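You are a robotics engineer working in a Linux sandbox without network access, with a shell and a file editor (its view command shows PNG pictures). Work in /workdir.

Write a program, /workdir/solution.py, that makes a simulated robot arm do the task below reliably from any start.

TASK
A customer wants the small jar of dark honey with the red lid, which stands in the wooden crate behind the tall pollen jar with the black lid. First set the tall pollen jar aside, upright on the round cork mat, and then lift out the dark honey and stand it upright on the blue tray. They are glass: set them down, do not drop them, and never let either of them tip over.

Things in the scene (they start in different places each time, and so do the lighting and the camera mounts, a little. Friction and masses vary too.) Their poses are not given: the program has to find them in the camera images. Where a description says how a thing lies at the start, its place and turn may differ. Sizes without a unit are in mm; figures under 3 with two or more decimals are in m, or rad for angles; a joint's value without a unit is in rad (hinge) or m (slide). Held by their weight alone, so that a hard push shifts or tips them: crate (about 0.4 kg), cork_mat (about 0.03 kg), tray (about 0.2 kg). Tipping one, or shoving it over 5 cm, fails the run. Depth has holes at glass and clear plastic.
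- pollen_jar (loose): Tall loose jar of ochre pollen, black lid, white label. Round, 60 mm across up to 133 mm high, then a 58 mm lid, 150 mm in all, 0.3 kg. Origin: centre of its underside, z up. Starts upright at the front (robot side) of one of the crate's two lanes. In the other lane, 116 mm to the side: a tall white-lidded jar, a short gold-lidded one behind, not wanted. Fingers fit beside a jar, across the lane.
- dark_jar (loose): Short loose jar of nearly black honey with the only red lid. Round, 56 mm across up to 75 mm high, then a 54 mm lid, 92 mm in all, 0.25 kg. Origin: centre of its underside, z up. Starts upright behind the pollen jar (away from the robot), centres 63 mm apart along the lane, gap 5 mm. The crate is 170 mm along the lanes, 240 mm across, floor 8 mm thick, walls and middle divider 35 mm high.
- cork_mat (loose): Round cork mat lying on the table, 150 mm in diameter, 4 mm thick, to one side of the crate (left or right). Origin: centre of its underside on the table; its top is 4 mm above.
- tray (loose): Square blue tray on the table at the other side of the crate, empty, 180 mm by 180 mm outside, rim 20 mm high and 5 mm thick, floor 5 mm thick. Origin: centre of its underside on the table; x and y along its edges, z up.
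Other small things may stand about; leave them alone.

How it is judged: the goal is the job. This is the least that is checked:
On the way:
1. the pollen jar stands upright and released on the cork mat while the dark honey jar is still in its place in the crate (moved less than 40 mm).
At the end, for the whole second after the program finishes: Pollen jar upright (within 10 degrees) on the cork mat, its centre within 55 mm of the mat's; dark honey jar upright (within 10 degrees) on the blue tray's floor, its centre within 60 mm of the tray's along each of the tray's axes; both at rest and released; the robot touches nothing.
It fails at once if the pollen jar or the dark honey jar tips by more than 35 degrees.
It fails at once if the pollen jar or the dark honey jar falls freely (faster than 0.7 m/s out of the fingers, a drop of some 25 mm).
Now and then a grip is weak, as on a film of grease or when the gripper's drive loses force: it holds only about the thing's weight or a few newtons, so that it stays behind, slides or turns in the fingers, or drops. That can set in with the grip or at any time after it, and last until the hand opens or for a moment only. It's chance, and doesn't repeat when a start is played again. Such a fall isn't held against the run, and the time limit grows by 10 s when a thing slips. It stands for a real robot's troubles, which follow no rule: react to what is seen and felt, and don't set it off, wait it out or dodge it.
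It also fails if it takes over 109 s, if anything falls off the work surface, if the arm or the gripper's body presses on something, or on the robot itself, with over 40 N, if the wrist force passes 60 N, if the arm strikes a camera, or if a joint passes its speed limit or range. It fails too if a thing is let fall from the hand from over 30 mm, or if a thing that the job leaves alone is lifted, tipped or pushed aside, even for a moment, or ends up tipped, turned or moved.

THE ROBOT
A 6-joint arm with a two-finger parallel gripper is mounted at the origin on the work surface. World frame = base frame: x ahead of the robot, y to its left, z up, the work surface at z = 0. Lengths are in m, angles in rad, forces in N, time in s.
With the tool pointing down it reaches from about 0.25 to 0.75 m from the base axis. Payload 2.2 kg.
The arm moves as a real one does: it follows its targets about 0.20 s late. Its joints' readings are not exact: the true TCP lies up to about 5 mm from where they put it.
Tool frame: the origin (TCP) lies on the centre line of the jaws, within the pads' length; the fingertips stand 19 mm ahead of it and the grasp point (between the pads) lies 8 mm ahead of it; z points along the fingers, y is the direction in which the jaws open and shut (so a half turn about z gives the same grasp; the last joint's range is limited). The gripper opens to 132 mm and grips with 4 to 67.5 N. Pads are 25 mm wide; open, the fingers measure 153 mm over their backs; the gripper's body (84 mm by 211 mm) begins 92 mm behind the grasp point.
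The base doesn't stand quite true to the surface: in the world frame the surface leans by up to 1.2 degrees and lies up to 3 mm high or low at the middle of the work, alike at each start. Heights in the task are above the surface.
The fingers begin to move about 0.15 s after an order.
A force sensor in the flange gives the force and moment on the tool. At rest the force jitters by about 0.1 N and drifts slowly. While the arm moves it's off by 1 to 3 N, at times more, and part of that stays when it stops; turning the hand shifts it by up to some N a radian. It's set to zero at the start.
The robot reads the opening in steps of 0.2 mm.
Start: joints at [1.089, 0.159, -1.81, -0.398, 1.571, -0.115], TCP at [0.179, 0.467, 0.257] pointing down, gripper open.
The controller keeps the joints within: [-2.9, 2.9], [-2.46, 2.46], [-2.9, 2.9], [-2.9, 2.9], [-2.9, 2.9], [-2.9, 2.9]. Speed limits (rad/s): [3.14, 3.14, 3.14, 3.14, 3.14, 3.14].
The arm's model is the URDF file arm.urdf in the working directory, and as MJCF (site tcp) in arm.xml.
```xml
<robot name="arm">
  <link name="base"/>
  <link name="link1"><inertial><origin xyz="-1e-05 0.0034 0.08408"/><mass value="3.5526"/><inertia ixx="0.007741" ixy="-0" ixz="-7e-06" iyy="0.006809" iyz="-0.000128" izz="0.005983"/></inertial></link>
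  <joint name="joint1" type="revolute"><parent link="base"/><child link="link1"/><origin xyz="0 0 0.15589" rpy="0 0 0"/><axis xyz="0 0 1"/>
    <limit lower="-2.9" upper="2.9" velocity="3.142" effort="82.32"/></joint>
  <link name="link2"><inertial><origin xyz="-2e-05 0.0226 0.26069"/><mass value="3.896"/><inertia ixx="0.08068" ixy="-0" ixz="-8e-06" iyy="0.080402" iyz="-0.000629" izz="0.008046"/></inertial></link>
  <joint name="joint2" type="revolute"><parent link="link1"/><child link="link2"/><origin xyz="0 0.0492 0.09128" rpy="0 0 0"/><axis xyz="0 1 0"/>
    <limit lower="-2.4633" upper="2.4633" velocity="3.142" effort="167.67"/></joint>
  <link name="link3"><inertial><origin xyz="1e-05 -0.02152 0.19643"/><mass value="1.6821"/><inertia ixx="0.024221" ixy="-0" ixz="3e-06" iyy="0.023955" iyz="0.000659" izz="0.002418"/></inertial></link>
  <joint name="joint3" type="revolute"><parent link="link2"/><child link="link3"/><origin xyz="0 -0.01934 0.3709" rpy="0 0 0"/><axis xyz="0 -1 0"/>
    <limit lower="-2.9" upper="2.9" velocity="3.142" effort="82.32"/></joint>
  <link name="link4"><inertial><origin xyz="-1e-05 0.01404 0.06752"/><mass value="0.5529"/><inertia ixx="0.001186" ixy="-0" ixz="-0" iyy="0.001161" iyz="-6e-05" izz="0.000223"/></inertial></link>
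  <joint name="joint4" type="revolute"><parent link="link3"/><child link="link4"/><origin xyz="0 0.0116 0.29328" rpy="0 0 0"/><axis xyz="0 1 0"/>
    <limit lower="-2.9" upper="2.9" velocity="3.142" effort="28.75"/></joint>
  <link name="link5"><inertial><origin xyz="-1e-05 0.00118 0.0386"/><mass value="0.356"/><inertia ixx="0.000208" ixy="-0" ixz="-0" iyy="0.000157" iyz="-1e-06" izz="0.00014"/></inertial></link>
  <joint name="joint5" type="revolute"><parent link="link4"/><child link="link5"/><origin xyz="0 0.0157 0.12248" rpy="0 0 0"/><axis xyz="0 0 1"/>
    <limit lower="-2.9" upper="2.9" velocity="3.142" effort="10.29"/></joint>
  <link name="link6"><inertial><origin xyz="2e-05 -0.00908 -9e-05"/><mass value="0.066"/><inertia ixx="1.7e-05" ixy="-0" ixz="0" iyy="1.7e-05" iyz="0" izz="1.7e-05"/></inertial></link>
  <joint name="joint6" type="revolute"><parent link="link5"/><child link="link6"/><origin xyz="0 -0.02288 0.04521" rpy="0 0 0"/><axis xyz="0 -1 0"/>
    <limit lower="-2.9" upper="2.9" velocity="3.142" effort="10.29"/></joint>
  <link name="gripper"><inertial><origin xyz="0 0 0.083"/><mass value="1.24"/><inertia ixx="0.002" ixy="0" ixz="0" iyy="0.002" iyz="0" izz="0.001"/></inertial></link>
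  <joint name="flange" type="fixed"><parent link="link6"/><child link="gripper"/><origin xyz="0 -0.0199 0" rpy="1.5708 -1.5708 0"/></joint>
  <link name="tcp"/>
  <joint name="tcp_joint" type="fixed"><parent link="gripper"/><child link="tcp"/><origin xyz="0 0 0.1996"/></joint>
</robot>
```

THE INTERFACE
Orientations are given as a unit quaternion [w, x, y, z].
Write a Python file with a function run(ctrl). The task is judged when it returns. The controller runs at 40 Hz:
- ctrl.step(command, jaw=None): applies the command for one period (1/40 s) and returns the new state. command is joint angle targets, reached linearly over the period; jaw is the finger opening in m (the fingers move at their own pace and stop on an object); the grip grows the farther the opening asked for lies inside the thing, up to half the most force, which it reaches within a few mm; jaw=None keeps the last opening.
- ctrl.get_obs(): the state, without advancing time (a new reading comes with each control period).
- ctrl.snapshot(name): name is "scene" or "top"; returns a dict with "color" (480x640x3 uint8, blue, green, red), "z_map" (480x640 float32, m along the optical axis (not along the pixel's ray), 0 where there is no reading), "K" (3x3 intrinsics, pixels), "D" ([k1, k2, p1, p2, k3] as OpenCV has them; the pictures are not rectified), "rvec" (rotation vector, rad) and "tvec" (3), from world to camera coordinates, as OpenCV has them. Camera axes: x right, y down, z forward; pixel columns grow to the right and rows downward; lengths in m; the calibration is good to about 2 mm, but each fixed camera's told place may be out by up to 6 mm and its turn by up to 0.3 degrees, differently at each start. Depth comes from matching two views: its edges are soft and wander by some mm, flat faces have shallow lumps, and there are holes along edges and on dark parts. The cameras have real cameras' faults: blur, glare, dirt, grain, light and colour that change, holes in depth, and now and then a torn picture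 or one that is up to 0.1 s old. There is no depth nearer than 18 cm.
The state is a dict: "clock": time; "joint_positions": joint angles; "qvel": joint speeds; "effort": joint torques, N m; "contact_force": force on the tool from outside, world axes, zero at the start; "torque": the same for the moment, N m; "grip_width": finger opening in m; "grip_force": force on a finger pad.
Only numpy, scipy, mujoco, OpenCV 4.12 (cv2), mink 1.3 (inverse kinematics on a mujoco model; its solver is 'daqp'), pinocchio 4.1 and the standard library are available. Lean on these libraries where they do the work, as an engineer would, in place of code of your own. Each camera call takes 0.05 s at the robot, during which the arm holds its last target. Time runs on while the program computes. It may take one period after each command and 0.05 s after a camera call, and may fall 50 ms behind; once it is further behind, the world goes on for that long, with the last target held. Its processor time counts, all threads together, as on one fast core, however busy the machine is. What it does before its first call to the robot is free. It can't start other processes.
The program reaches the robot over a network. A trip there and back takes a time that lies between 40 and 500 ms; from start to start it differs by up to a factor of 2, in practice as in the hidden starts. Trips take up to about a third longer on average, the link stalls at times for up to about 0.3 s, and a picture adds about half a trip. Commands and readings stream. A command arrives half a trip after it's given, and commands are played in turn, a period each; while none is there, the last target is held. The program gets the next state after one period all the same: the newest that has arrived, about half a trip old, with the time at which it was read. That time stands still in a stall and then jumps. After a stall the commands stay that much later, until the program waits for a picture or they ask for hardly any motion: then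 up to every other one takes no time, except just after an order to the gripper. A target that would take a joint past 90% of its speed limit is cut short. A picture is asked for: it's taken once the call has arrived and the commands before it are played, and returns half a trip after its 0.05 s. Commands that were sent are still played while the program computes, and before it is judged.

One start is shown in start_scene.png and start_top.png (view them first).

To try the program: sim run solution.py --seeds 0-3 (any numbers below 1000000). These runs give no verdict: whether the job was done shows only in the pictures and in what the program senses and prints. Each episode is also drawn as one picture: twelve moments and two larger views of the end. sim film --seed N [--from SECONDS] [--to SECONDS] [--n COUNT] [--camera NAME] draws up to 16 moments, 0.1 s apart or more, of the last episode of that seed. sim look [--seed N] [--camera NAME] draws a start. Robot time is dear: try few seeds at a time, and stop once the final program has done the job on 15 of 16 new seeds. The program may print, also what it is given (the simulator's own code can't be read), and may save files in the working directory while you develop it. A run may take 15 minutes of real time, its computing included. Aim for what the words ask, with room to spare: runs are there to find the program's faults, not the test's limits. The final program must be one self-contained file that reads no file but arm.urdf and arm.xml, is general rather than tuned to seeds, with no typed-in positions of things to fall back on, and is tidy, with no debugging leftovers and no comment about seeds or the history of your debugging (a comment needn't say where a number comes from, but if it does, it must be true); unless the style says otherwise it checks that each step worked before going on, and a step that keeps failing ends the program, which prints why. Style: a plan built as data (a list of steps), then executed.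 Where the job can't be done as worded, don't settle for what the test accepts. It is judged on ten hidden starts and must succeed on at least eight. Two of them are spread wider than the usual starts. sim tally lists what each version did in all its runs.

```bash
cd /workdir; ls -la; cat arm.xml; sim --help; nproc
```

View /workdir/start_scene.png

View /workdir/start_top.png

```text
total 1160
drwxr-xr-x  3 agent agent   4096 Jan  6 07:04 .
drwxr-xr-x 23 root  root    4096 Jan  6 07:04 ..
-rw-r--r--  1 agent agent   3021 Jan  1  1970 arm.urdf
-rw-r--r--  1 agent agent   2059 Jan  1  1970 arm.xml
drwxr-xr-x  2 agent agent   4096 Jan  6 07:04 pics
-rw-r--r--  1 agent agent 551899 Jan  1  1970 start_scene.png
-rw-r--r--  1 agent agent 610512 Jan  1  1970 start_top.png
<mujoco model="arm">
  <compiler angle="radian" eulerseq="XYZ"/>
  <worldbody>
    <body name="link1" pos="0 0 0.15589" euler="0 0 0">
      <joint name="joint1" axis="0 0 1" range="-2.9 2.9" armature="1.7"/>
      <inertial pos="-1e-05 0.0034 0.08408" mass="3.5526" fullinertia="0.007741 0.006809 0.005983 -0 -7e-06 -0.000128"/>
      <body name="link2" pos="0 0.0492 0.09128" euler="0 0 0">
        <joint name="joint2" axis="0 1 0" range="-2.4633 2.4633" armature="4.17"/>
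        <inertial pos="-2e-05 0.0226 0.26069" mass="3.896" fullinertia="0.08068 0.080402 0.008046 -0 -8e-06 -0.000629"/>
        <body name="link3" pos="0 -0.01934 0.3709" euler="0 0 0">
          <joint name="joint3" axis="0 -1 0" range="-2.9 2.9" armature="1.51"/>
          <inertial pos="1e-05 -0.02152 0.19643" mass="1.6821" fullinertia="0.024221 0.023955 0.002418 -0 3e-06 0.000659"/>
          <body name="link4" pos="0 0.0116 0.29328" euler="0 0 0">
            <joint name="joint4" axis="0 1 0" range="-2.9 2.9" armature="0.213"/>
            <inertial pos="-1e-05 0.01404 0.06752" mass="0.5529" fullinertia="0.001186 0.001161 0.000223 -0 -0 -6e-05"/>
            <body name="link5" pos="0 0.0157 0.12248" euler="0 0 0">
              <joint name="joint5" axis="0 0 1" range="-2.9 2.9" armature="0.0499"/>
              <inertial pos="-1e-05 0.00118 0.0386" mass="0.356" fullinertia="0.000208 0.000157 0.00014 -0 -0 -1e-06"/>
              <body name="link6" pos="0 -0.02288 0.04521" euler="0 0 0">
                <joint name="joint6" axis="0 -1 0" range="-2.9 2.9" armature="0.04"/>
                <inertial pos="2e-05 -0.00908 -9e-05" mass="0.066" fullinertia="1.7e-05 1.7e-05 1.7e-05 -0 0 0"/>
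                <body name="gripper" pos="0 -0.0199 0" euler="1.5708 -1.5708 0">
                  <inertial pos="0 0 0.083" mass="1.24" diaginertia="0.002 0.002 0.001"/>
                  <site name="tcp" pos="0 0 0.1996"/>
                </body>
              </body>
            </body>
          </body>
        </body>
      </body>
    </body>
  </worldbody>
</mujoco>usage: sim [-h] {run,look,film,tally} ...

positional arguments:
  {run,look,film,tally}

options:
  -h, --help            show this help message and exit
4
```

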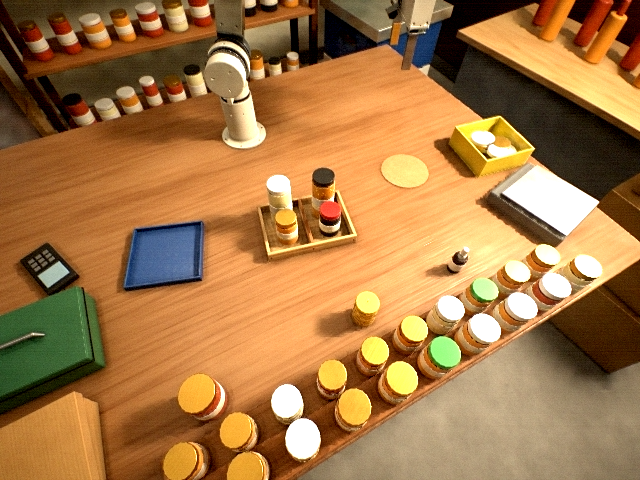

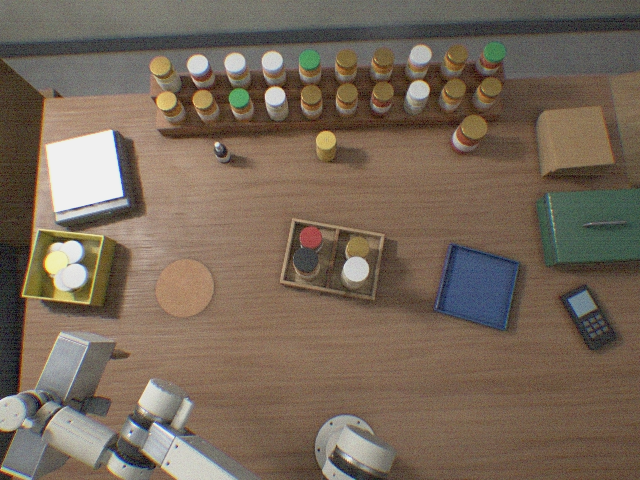

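```bash
cd /workdir; sim run -h; sim look -h; sim film -h; sim tally; ls pics; sim look --seed 1; which python python3; python3 -c "import mink,cv2,mujoco,pinocchio,matplotlib; print('ok')"
```

```text
usage: sim run [-h] [--seeds SEEDS] [--film] program

positional arguments:
  program

options:
  -h, --help     show this help message and exit
  --seeds SEEDS
  --film
usage: sim look [-h] [--seed SEED] [--camera CAMERA]

options:
  -h, --help       show this help message and exit
  --seed SEED
  --camera CAMERA
usage: sim film [-h] [--seed SEED] [--from START] [--to STOP] [--n N]
                [--camera CAMERA]

options:
  -h, --help       show this help message and exit
  --seed SEED
  --from START
  --to STOP
  --n N
  --camera CAMERA
no runs yet
picture: /workdir/pics/look_1.png
/bin/python
/bin/python3
Traceback (most recent call last):
  File "<string>", line 1, in <module>
    import mink,cv2,mujoco,pinocchio,matplotlib; print('ok')
    ^^^^^^^^^^^^^^^^^^^^^^^^^^^^^^^^^^^^^^^^^^^
ModuleNotFoundError: No module named 'matplotlib'
```

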